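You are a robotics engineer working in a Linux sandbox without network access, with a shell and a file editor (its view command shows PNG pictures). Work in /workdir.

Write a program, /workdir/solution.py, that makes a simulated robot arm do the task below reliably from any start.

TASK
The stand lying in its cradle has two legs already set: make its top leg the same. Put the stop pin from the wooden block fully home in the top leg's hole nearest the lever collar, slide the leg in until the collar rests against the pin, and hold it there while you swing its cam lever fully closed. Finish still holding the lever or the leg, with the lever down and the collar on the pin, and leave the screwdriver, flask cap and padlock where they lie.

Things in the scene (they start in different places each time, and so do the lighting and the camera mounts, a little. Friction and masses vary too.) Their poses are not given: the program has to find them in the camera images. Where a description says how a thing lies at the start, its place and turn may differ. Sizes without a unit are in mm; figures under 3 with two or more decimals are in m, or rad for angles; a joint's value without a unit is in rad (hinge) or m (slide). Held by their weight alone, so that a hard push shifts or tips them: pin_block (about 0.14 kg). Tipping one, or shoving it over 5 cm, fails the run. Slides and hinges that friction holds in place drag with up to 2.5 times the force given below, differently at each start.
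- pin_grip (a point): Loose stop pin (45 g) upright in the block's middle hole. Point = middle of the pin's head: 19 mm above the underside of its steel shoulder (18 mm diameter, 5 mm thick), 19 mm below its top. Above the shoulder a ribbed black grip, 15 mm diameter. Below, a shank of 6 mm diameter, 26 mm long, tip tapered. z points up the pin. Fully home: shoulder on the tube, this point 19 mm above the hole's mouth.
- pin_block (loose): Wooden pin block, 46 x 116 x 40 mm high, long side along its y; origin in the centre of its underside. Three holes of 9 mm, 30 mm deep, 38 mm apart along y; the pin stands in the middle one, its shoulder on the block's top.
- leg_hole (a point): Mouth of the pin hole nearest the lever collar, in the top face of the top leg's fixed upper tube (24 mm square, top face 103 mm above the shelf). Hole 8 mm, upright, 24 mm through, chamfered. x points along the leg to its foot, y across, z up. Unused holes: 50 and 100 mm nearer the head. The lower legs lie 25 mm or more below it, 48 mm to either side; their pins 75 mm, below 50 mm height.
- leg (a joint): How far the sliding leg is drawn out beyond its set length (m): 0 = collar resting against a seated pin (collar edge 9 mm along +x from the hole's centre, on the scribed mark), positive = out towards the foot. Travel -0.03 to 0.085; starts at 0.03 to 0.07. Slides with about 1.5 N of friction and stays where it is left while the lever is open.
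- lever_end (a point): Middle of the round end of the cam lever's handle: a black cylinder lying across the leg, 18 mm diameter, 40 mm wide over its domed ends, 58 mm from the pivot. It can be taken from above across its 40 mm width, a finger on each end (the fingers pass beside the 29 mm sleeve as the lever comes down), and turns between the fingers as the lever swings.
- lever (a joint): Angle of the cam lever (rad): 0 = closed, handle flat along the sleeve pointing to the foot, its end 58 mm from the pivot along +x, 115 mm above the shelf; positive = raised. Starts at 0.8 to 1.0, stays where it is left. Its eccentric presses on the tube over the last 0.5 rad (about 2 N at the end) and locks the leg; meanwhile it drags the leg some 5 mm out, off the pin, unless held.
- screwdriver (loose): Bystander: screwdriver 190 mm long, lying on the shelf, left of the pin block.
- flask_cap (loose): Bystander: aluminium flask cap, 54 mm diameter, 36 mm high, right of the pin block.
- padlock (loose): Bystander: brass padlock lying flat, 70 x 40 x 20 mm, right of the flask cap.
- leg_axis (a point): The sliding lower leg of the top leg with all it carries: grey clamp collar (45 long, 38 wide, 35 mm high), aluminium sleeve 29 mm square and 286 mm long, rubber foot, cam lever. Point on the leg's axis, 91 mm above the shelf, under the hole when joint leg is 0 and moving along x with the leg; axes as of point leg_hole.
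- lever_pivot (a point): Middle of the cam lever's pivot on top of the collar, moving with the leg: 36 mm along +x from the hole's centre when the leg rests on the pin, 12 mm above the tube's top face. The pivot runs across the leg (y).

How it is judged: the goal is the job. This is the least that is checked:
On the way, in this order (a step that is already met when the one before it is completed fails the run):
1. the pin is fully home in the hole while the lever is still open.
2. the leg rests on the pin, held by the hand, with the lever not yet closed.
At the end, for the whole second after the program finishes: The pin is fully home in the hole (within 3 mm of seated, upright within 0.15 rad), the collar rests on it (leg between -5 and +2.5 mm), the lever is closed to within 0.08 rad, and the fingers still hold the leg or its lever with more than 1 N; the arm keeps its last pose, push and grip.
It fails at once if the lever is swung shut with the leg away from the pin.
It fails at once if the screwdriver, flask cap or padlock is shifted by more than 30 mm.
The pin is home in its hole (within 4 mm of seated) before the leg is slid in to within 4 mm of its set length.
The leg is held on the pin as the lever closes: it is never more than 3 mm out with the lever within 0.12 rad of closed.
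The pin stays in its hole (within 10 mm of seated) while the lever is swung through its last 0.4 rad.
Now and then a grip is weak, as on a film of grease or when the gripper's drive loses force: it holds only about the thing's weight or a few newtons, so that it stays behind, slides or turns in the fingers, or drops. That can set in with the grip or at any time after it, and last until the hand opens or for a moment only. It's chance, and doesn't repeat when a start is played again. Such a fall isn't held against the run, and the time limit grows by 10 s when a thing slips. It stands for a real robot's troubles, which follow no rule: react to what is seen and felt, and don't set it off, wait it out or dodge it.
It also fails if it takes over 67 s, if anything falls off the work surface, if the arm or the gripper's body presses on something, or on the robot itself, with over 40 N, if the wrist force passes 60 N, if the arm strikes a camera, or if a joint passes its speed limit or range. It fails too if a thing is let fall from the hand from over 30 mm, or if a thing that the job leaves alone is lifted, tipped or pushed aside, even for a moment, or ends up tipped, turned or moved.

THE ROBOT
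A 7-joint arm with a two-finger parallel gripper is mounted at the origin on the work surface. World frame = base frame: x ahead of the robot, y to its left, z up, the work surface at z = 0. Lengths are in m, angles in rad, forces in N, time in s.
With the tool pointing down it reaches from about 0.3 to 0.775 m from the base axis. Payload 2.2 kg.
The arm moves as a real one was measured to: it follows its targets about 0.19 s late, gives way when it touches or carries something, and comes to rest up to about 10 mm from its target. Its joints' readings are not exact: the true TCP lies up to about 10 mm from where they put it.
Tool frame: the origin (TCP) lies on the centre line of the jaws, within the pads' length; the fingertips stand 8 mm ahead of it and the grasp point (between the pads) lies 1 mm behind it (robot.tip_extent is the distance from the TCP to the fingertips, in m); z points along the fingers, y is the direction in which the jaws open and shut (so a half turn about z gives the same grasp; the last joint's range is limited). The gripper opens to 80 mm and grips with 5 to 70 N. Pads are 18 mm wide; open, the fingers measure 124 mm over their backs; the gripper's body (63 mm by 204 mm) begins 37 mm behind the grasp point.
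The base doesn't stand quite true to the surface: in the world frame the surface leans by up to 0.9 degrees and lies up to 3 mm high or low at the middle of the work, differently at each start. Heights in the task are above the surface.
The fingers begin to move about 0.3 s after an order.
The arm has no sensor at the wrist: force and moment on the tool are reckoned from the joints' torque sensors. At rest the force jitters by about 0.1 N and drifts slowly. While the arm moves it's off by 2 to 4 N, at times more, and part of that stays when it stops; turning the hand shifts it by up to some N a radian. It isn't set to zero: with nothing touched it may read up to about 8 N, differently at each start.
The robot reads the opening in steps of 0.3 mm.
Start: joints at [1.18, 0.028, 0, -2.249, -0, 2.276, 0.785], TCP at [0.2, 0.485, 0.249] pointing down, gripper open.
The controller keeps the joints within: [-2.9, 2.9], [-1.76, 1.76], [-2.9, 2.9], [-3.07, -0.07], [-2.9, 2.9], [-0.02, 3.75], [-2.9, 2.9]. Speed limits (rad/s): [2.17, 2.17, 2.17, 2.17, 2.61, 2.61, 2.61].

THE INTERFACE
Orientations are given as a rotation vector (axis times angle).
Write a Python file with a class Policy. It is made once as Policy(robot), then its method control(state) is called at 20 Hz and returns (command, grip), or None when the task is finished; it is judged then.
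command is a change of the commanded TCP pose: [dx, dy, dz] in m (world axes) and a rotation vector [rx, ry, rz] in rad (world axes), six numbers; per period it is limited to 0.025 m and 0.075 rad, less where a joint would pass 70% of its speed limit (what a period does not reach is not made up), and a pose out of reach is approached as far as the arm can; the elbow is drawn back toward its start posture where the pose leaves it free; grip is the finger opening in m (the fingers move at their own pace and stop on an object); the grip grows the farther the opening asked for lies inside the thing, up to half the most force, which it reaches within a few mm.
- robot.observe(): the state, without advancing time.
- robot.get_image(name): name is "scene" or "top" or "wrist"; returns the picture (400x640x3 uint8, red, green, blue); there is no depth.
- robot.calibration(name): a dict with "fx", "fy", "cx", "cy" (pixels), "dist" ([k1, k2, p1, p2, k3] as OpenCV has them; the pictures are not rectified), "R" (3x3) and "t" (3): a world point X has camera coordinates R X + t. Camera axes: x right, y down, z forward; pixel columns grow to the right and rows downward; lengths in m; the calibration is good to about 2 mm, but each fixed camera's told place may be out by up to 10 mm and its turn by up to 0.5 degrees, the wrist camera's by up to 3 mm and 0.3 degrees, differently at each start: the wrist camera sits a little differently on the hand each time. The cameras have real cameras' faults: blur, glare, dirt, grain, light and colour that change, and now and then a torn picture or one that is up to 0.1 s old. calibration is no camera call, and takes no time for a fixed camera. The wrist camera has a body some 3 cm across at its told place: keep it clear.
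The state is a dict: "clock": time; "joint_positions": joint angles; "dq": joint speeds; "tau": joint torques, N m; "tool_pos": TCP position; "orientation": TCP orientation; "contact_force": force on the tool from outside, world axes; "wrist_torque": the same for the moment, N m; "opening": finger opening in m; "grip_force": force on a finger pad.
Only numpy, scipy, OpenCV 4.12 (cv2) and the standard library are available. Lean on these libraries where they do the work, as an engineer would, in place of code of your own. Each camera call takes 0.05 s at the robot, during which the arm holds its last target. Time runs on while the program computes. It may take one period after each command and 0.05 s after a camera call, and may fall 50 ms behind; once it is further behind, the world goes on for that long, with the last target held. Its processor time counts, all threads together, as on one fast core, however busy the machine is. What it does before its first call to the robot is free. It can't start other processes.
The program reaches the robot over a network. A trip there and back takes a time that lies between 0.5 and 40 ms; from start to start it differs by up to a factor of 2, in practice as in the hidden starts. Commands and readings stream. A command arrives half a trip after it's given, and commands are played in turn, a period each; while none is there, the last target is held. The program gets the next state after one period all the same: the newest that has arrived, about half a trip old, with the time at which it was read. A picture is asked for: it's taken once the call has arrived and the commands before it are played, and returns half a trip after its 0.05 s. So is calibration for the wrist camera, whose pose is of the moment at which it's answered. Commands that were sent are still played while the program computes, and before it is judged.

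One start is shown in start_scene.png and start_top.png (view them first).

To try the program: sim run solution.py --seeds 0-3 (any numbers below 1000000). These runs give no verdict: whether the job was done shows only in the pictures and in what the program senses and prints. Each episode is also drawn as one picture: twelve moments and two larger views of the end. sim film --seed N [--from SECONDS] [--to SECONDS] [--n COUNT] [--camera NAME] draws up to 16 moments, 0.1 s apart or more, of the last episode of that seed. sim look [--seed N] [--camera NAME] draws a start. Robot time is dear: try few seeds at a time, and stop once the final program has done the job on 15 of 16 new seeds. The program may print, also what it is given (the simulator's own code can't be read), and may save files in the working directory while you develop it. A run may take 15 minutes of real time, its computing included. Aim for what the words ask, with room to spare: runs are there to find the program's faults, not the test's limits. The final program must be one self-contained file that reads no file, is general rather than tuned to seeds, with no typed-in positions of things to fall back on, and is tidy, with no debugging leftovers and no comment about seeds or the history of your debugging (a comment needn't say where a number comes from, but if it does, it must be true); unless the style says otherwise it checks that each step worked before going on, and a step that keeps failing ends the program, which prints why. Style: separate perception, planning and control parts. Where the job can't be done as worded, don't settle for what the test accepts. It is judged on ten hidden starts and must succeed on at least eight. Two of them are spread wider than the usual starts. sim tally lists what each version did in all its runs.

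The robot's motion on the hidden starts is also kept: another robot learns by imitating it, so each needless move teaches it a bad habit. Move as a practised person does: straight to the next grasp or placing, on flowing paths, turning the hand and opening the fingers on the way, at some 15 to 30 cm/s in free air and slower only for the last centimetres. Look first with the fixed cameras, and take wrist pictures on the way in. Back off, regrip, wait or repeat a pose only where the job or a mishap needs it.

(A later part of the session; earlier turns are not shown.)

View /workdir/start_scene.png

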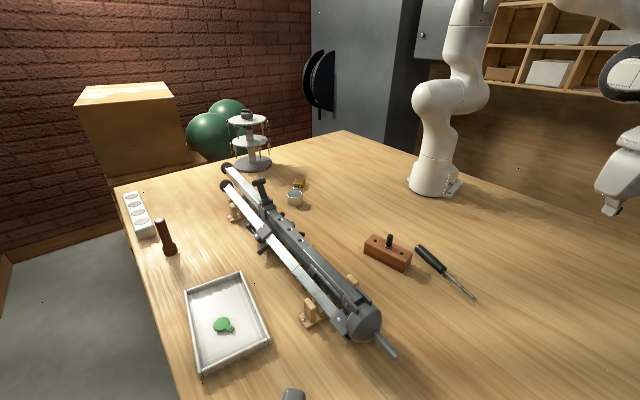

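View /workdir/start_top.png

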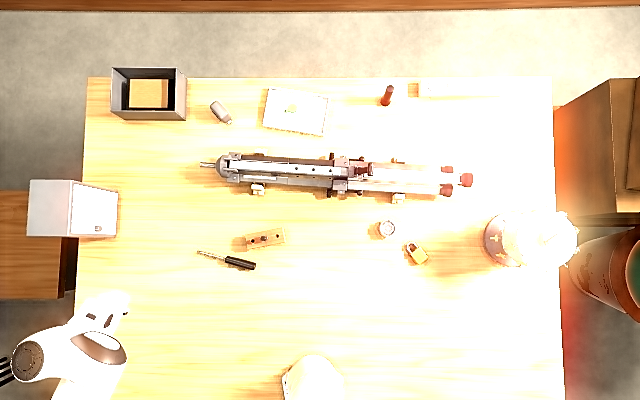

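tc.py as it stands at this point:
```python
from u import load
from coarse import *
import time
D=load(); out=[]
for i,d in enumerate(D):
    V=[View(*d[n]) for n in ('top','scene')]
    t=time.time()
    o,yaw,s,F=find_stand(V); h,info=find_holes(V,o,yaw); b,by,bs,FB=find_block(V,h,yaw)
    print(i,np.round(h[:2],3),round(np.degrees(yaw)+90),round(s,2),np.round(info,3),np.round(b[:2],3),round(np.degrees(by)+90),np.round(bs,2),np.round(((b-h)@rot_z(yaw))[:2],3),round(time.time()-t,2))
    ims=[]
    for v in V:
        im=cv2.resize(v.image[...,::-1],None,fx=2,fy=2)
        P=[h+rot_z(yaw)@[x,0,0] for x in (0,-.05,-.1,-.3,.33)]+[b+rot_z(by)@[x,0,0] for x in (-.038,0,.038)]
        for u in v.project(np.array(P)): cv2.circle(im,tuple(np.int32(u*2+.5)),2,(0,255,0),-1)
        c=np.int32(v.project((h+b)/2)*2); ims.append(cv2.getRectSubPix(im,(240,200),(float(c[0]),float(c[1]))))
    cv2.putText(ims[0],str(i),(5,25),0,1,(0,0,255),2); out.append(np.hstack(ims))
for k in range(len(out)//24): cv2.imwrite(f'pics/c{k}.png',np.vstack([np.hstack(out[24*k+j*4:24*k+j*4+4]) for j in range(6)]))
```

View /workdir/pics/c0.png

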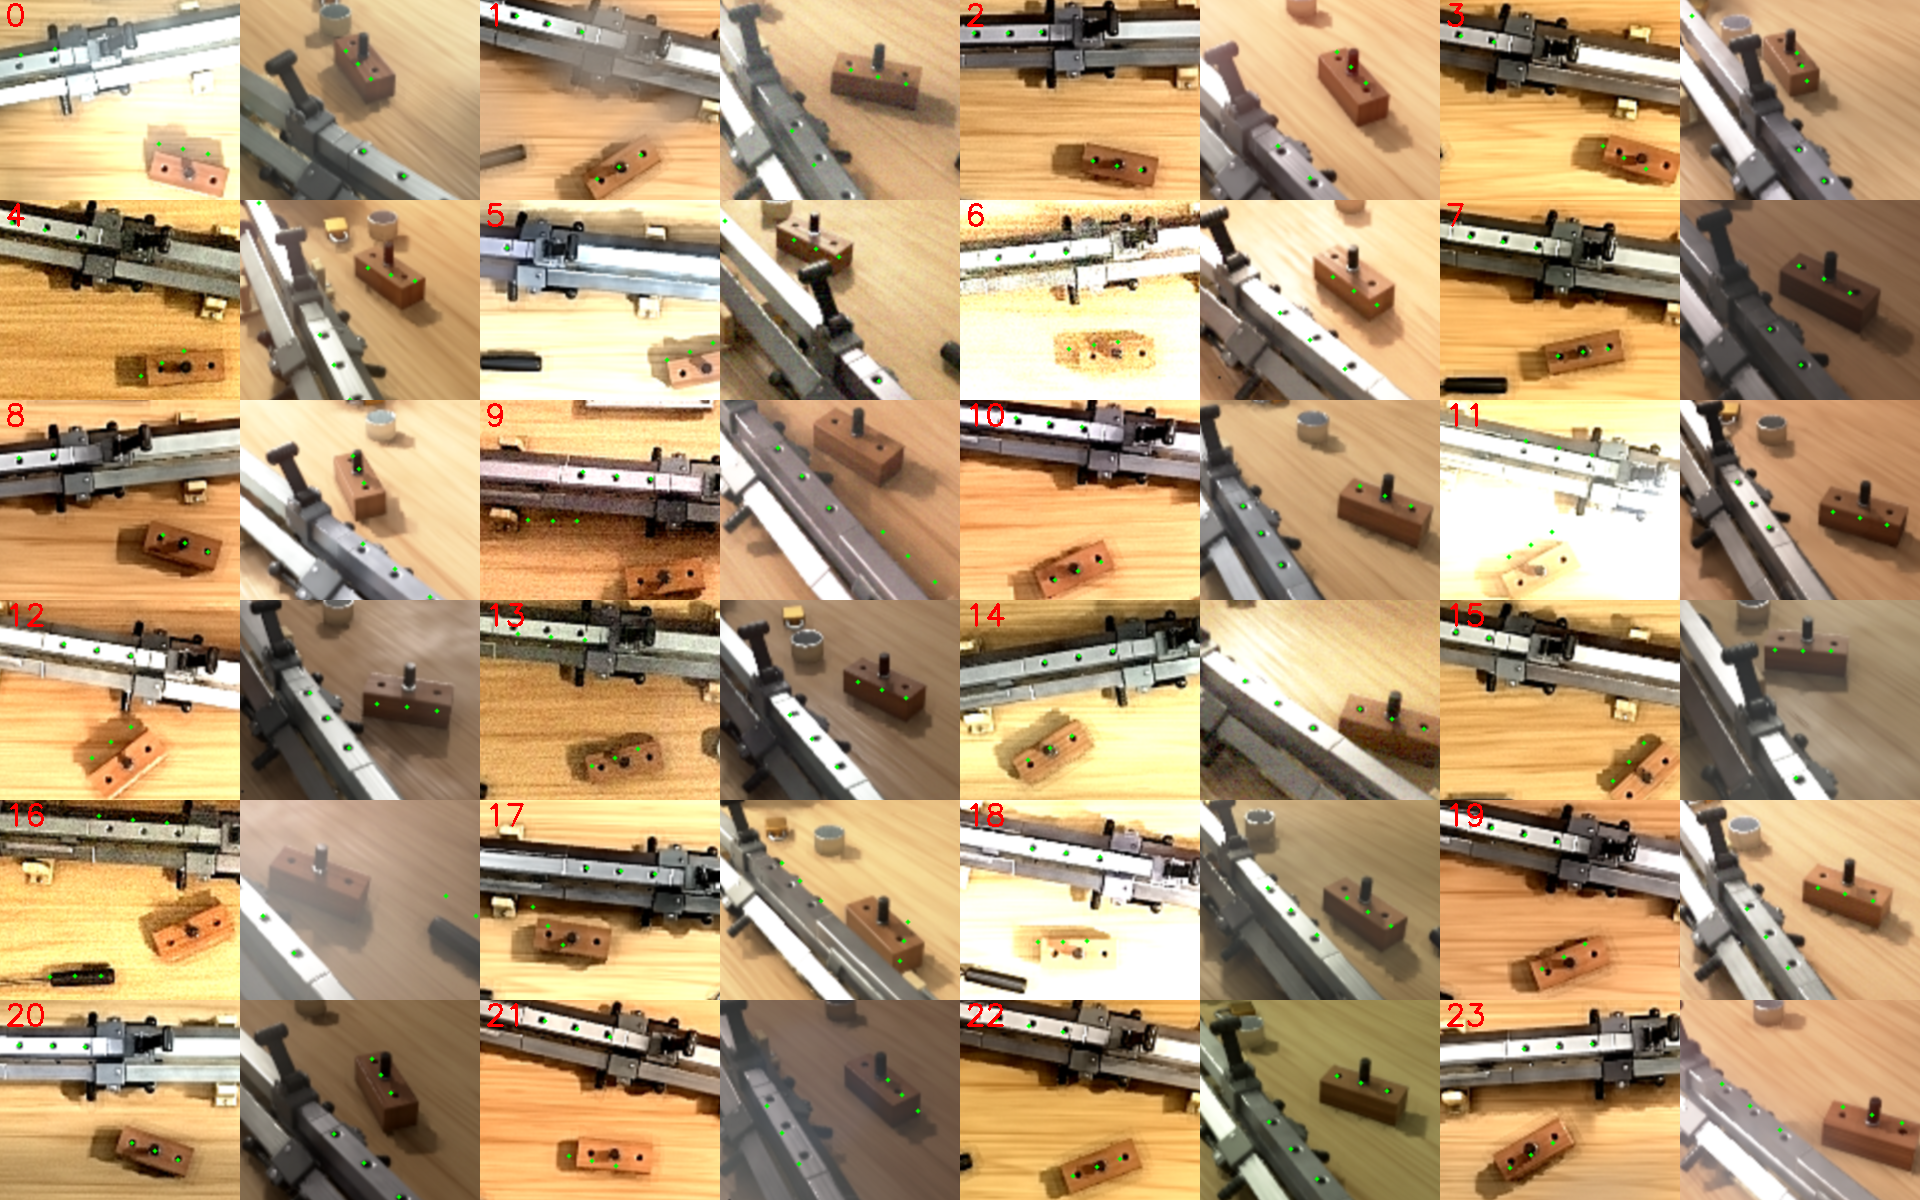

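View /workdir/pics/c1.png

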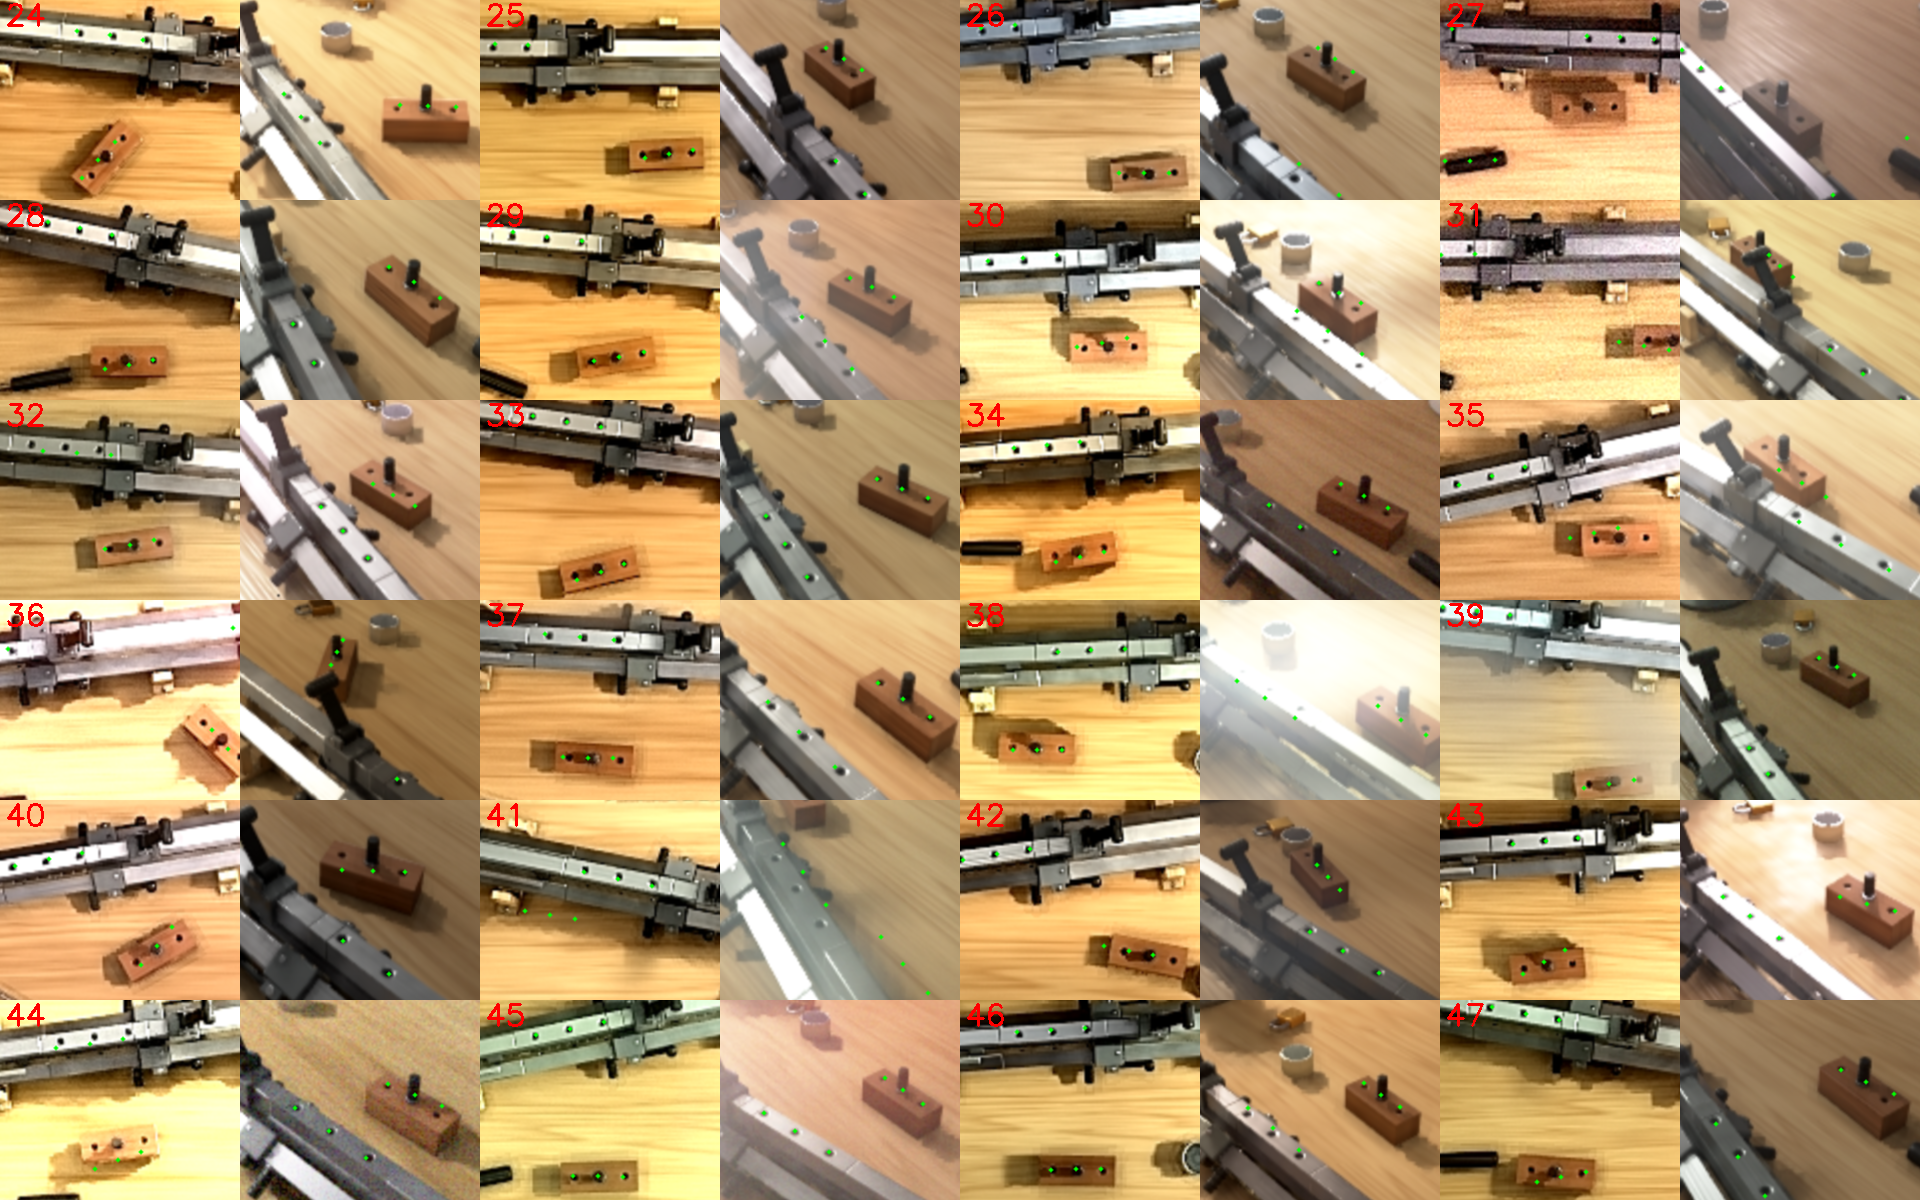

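```bash
cd /workdir; cat >> coarse.py <<'E'

def lines(n):
    return [np.ones((1,n),np.uint8),np.ones((n,1),np.uint8),np.eye(n*3//4|1,dtype=np.uint8),np.eye(n*3//4|1,dtype=np.uint8)[::-1].copy()]
def spots(g,n,rank=0):
    hats=np.sort([cv2.morphologyEx(g,cv2.MORPH_BLACKHAT,k) for k in lines(n)],axis=0)
    return hats[rank]
def shifted(a,dx,dy):
    return cv2.warpAffine(a,np.array([[1,0,-dx],[0,1,-dy]],float),a.shape[::-1])
def find_block(views,o,yaw):
    step=.0025
    corner=np.array([.26,.36,0]); size=(280,160)
    X,Y=np.meshgrid(np.arange(size[0]),np.arange(size[1]))
    P=np.stack([corner[0]+Y*step,corner[1]-X*step,0*X],-1)
    side=(P-o)@rot_z(yaw)[:,1]
    yaws=np.radians(np.arange(-90,90,6))
    tot=0
    for v in views:
        top=v.plan(corner+[0,0,BLOCK_TOP],-np.pi/2,step,size)
        mid=v.plan(corner+[0,0,.062],-np.pi/2,step,size)
        hole=np.sqrt(np.minimum(spots(cv2.GaussianBlur(logim(top).mean(2),(0,0),.8),9),.5))
        pin=np.sqrt(np.minimum(spots(cv2.GaussianBlur(logim(mid[...,0]),(0,0),1.5),13,2),.7))
        d=cv2.GaussianBlur(logim(top)-logim(cv2.medianBlur(top,71)),(0,0),2)
        red=np.clip((d[...,0]-d[...,1])/.12,0,1)
        red=cv2.blur(red,(15,15))
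        S=[]
        for a in yaws:
            dx,dy=np.array([np.cos(a),np.sin(a)])*.038/step
            s=np.cbrt(shifted(hole,dx,dy)*shifted(hole,-dx,-dy)*pin)*(.3+red)
            S.append(.3*s+.7*cv2.dilate(s,np.ones((9,9),np.uint8)))
        tot=tot+np.array(S)
    tot*=side<-.075
    k,r,c=np.unravel_index(tot.argmax(),tot.shape)
    b=cell(corner,c,r,step); b[2]=BLOCK_TOP
    S2=tot.max(0); cv2.circle(S2,(int(c),int(r)),25,0,-1)
    return b,yaws[k]-np.pi/2,(tot.max(),S2.max()),None
E
python3 tc.py | sed 's/.*\] \(\[[^]]*\] [-0-9]* \[[^]]*\] \[.*\)/\1/' | cat -n
```

View /workdir/pics/c0.png

View /workdir/pics/c1.png

```text
     1	[ 0.47  -0.065] -12 [1.   0.42] [ 0.158 -0.209] 0.13
     2	[0.435 0.047] 36 [1.12 0.42] [ 0.104 -0.179] 0.12
     3	[0.488 0.012] -12 [1.56 0.45] [ 0.099 -0.191] 0.11
     4	[ 0.435 -0.1  ] -18 [1.4  0.56] [ 0.252 -0.127] 0.12
     5	[ 0.483 -0.125] 6 [1.48 0.61] [ 0.193 -0.151] 0.12
     6	[ 0.44  -0.093] 12 [1.41 0.61] [ 0.315 -0.146] 0.12
     7	[ 0.522 -0.013] 6 [1.63 0.78] [ 0.061 -0.156] 0.12
     8	[0.47  0.075] 12 [1.28 0.36] [ 0.09  -0.139] 0.12
     9	[ 0.555 -0.122] -18 [1.6  0.63] [ 0.187 -0.143] 0.12
    10	[0.535 0.04 ] 12 [1.13 0.7 ] [ 0.031 -0.134] 0.12
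    11	[0.462 0.042] 24 [1.72 0.51] [ 0.013 -0.206] 0.12
    12	[0.413 0.022] 30 [0.99 0.59] [-0.042 -0.178] 0.12
    13	[0.512 0.03 ] 42 [1.25 0.72] [ 0.022 -0.15 ] 0.12
    14	[ 0.438 -0.028] 12 [1.35 0.59] [ 0.075 -0.178] 0.12
    15	[0.493 0.17 ] 30 [1.82 0.43] [-0.119 -0.124] 0.12
    16	[ 0.448 -0.045] 42 [1.11 0.5 ] [ 0.266 -0.16 ] 0.12
    17	[0.49  0.095] 24 [0.97 0.76] [ 0.05  -0.151] 0.12
    18	[0.493 0.02 ] -6 [1.29 0.44] [-0.11  -0.088] 0.12
    19	[0.425 0.068] 0 [0.98 0.74] [-0.018 -0.14 ] 0.12
    20	[0.452 0.027] 24 [1.63 0.49] [ 0.055 -0.17 ] 0.12
    21	[0.5 0. ] -18 [1.7  0.54] [ 0.104 -0.15 ] 0.12
    22	[ 0.528 -0.003] -6 [1.08 0.72] [ 0.052 -0.17 ] 0.12
    23	[0.433 0.   ] 18 [1.68 0.46] [ 0.085 -0.183] 0.12
    24	[0.498 0.122] 30 [1.73 0.35] [-0.109 -0.143] 0.12
    25	[0.505 0.027] 54 [1.6  0.68] [-0.046 -0.175] 0.12
    26	[ 0.52  -0.073] 6 [1.45 0.64] [ 0.211 -0.152] 0.12
    27	[ 0.442 -0.04 ] 6 [1.04 0.46] [ 0.17  -0.224] 0.12
    28	[0.468 0.027] 0 [1.01 0.74] [-0.095 -0.102] 0.12
    29	[0.483 0.115] 0 [1.78 0.45] [ 0.055 -0.178] 0.12
    30	[0.45  0.005] 6 [1.17 0.58] [ 0.071 -0.155] 0.12
    31	[ 0.46 -0.04] 0 [1.39 0.52] [ 0.063 -0.132] 0.12
    32	[ 0.418 -0.175] 0 [1.15 0.67] [ 0.291 -0.129] 0.12
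    33	[ 0.532 -0.057] 6 [1.32 0.43] [ 0.059 -0.133] 0.12
    34	[0.478 0.05 ] 12 [1.74 0.61] [ 0.027 -0.206] 0.12
    35	[0.41  0.087] 12 [1.88 0.46] [-0.022 -0.158] 0.12
    36	[0.52  0.008] 0 [1.22 0.48] [ 0.106 -0.134] 0.12
    37	[ 0.523 -0.148] -42 [1.24 0.75] [ 0.3   -0.157] 0.12
    38	[0.455 0.178] 0 [1.5  0.45] [-0.025 -0.173] 0.12
    39	[0.458 0.097] 0 [1.12 0.38] [-0.144 -0.138] 0.12
    40	[ 0.445 -0.155] 6 [1.33 0.59] [ 0.179 -0.219] 0.12
    41	[0.518 0.082] 30 [1.5  0.54] [ 0.083 -0.158] 0.12
    42	[ 0.458 -0.12 ] -18 [1.13 0.38] [ 0.204 -0.12 ] 0.12
    43	[ 0.465 -0.148] -12 [1.26 0.68] [ 0.153 -0.179] 0.12
    44	[0.495 0.003] 6 [1.81 0.55] [-0.063 -0.187] 0.12
    45	[0.503 0.085] 6 [1.4  0.68] [-0.032 -0.151] 0.12
    46	[0.455 0.022] 0 [1.54 0.32] [-0.052 -0.212] 0.12
    47	[ 0.44  -0.038] 0 [1.7  0.43] [-0.022 -0.201] 0.12
    48	[0.433 0.127] -6 [1.49 0.49] [ 0.037 -0.218] 0.12
```

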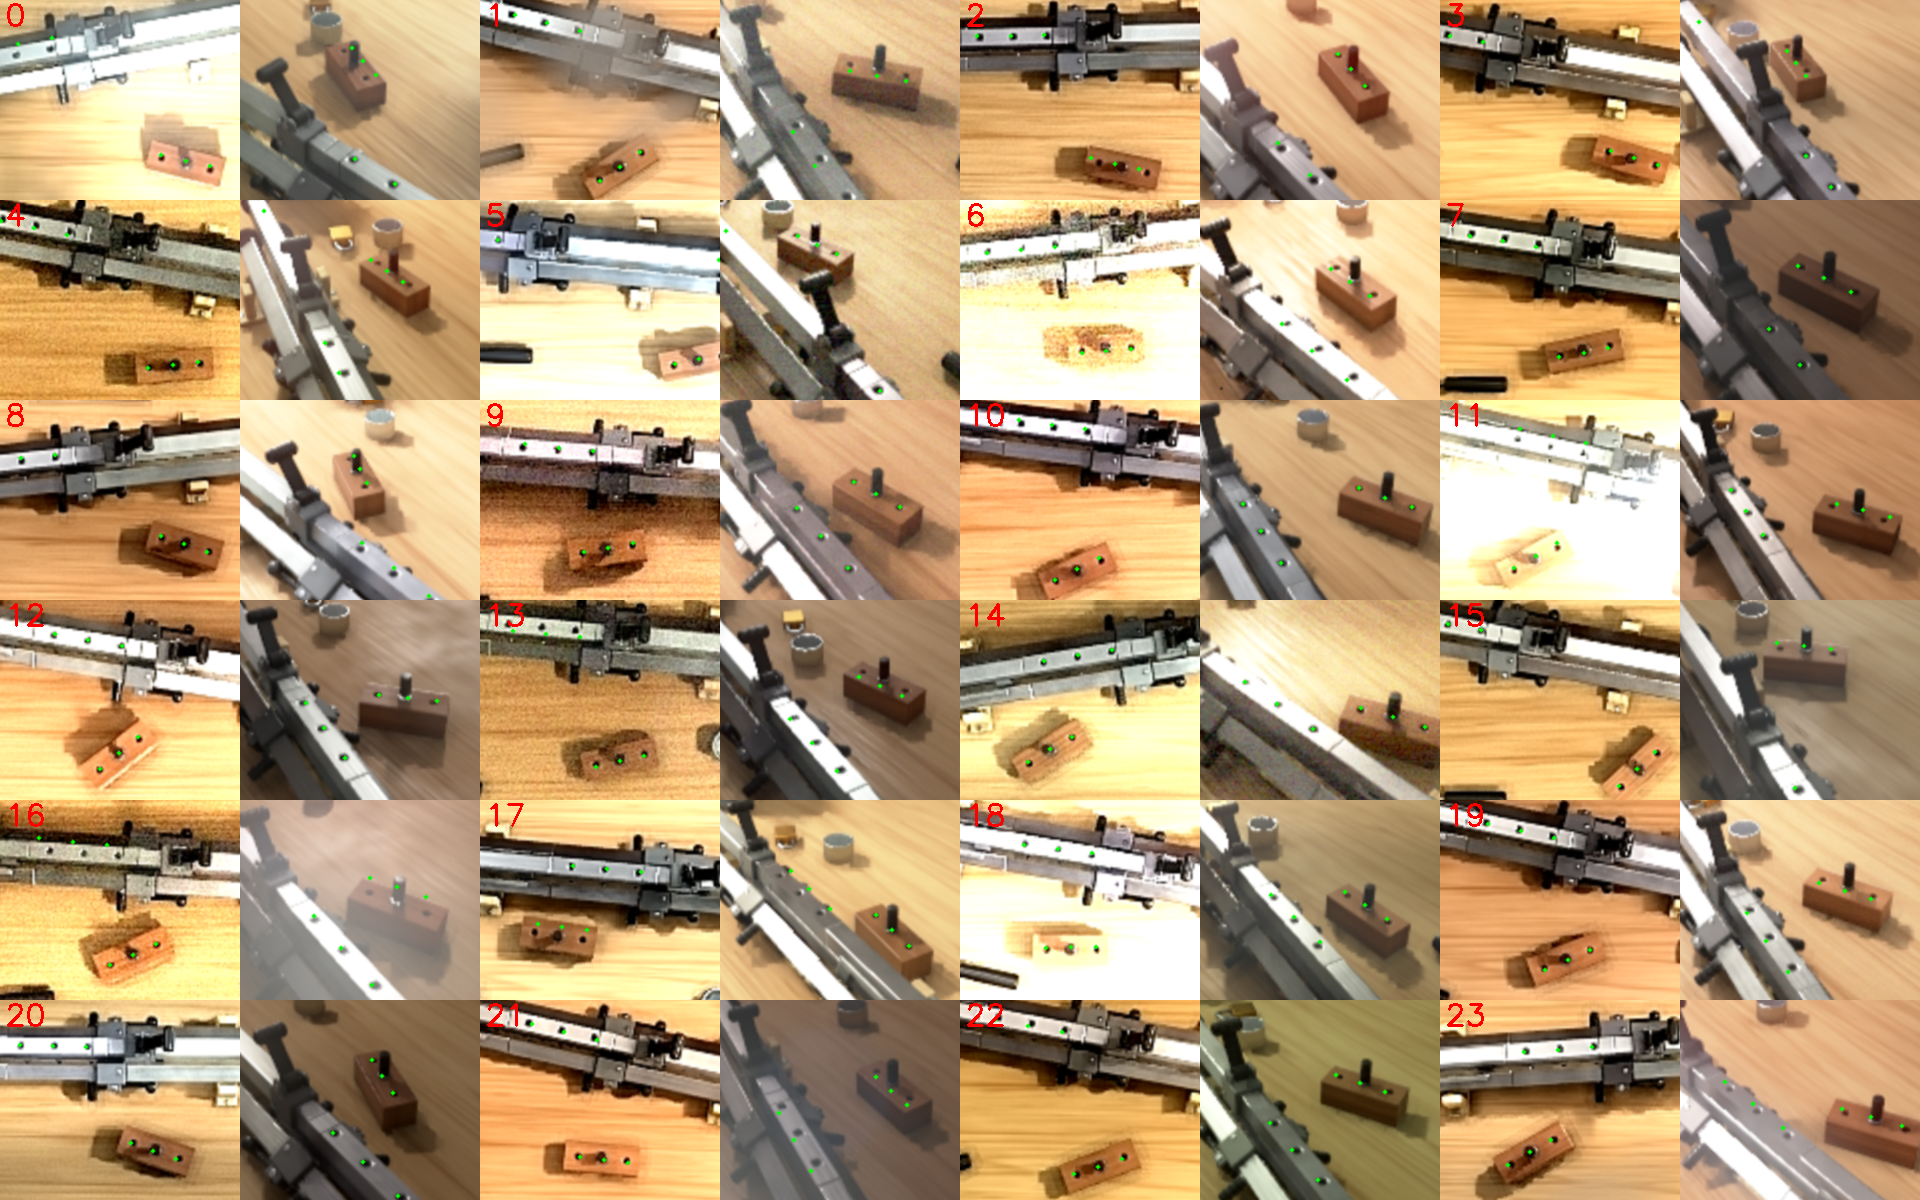

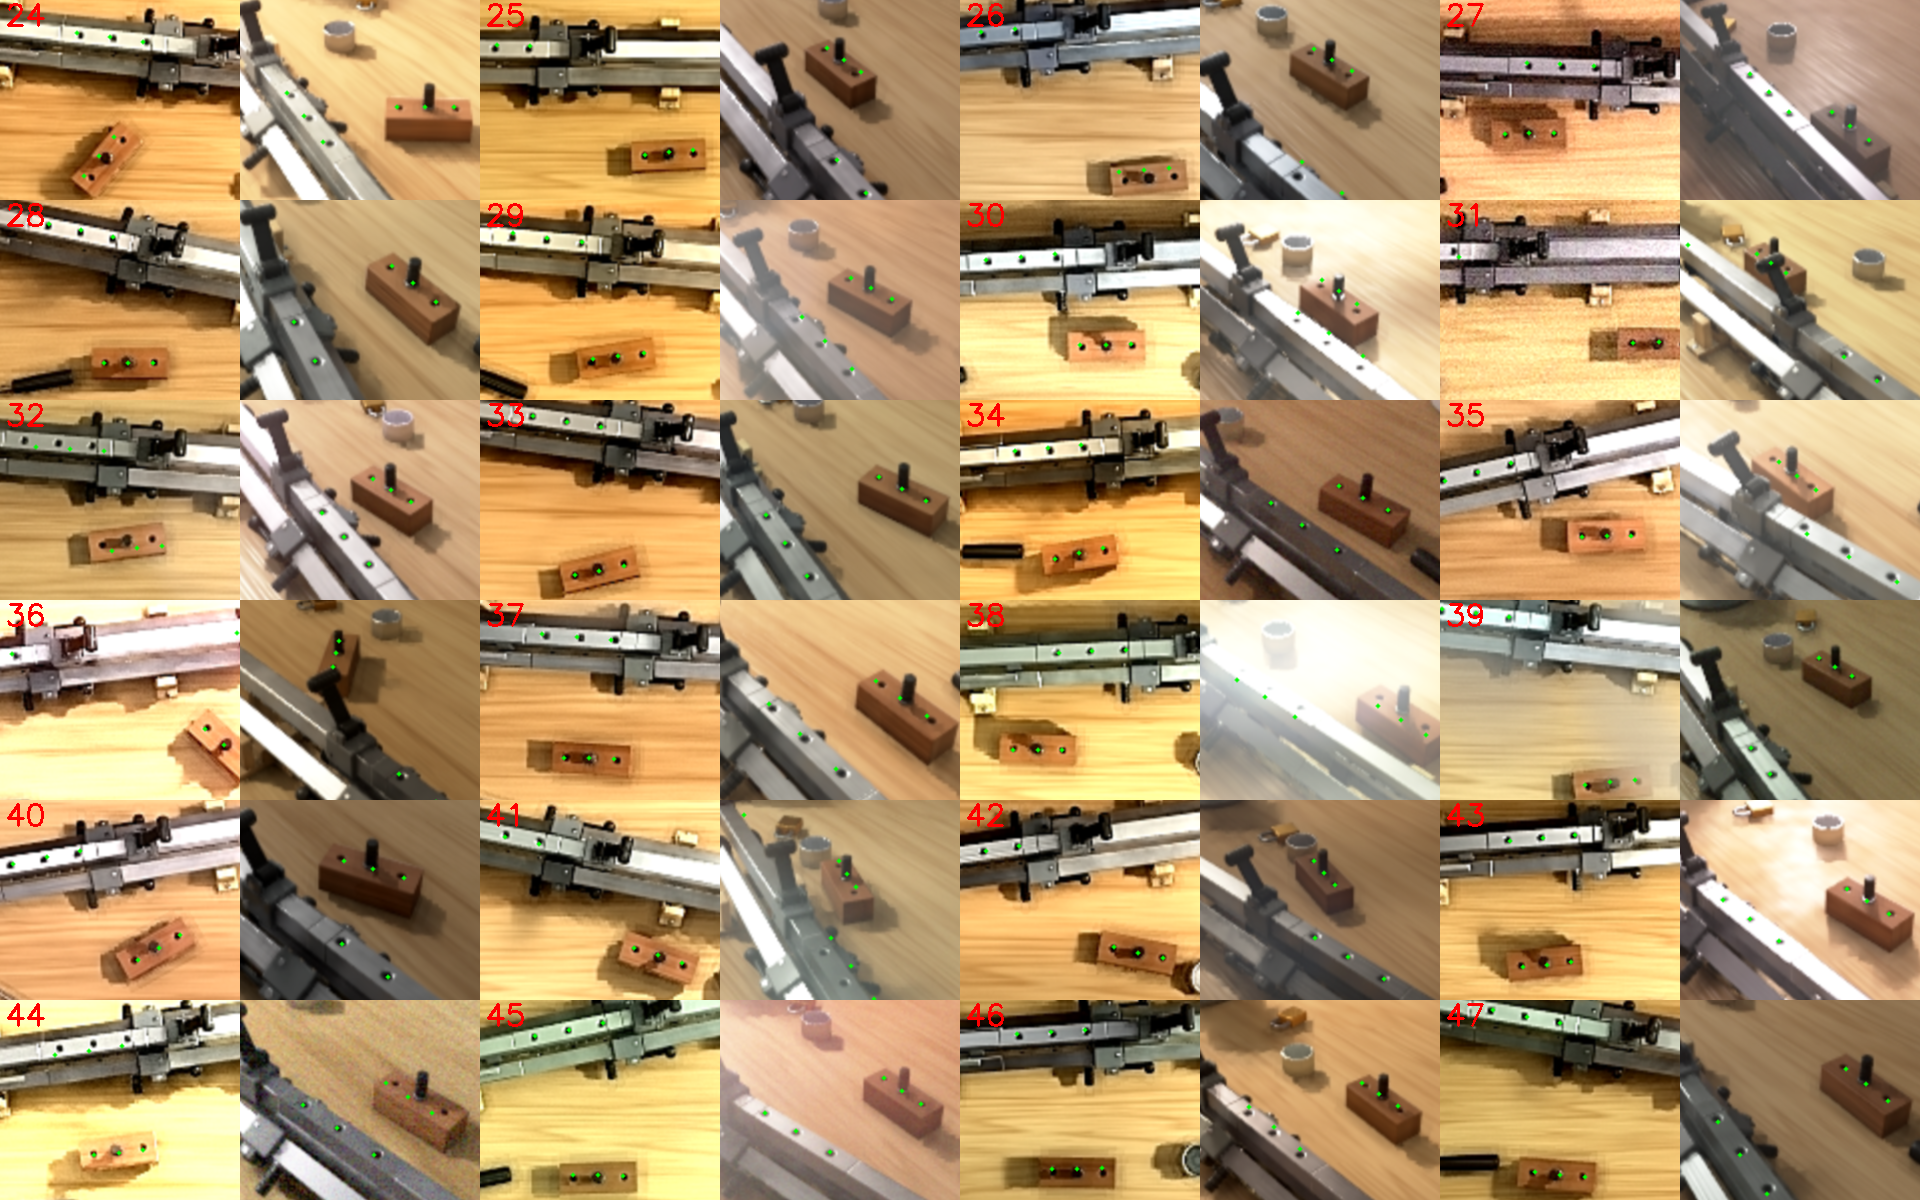

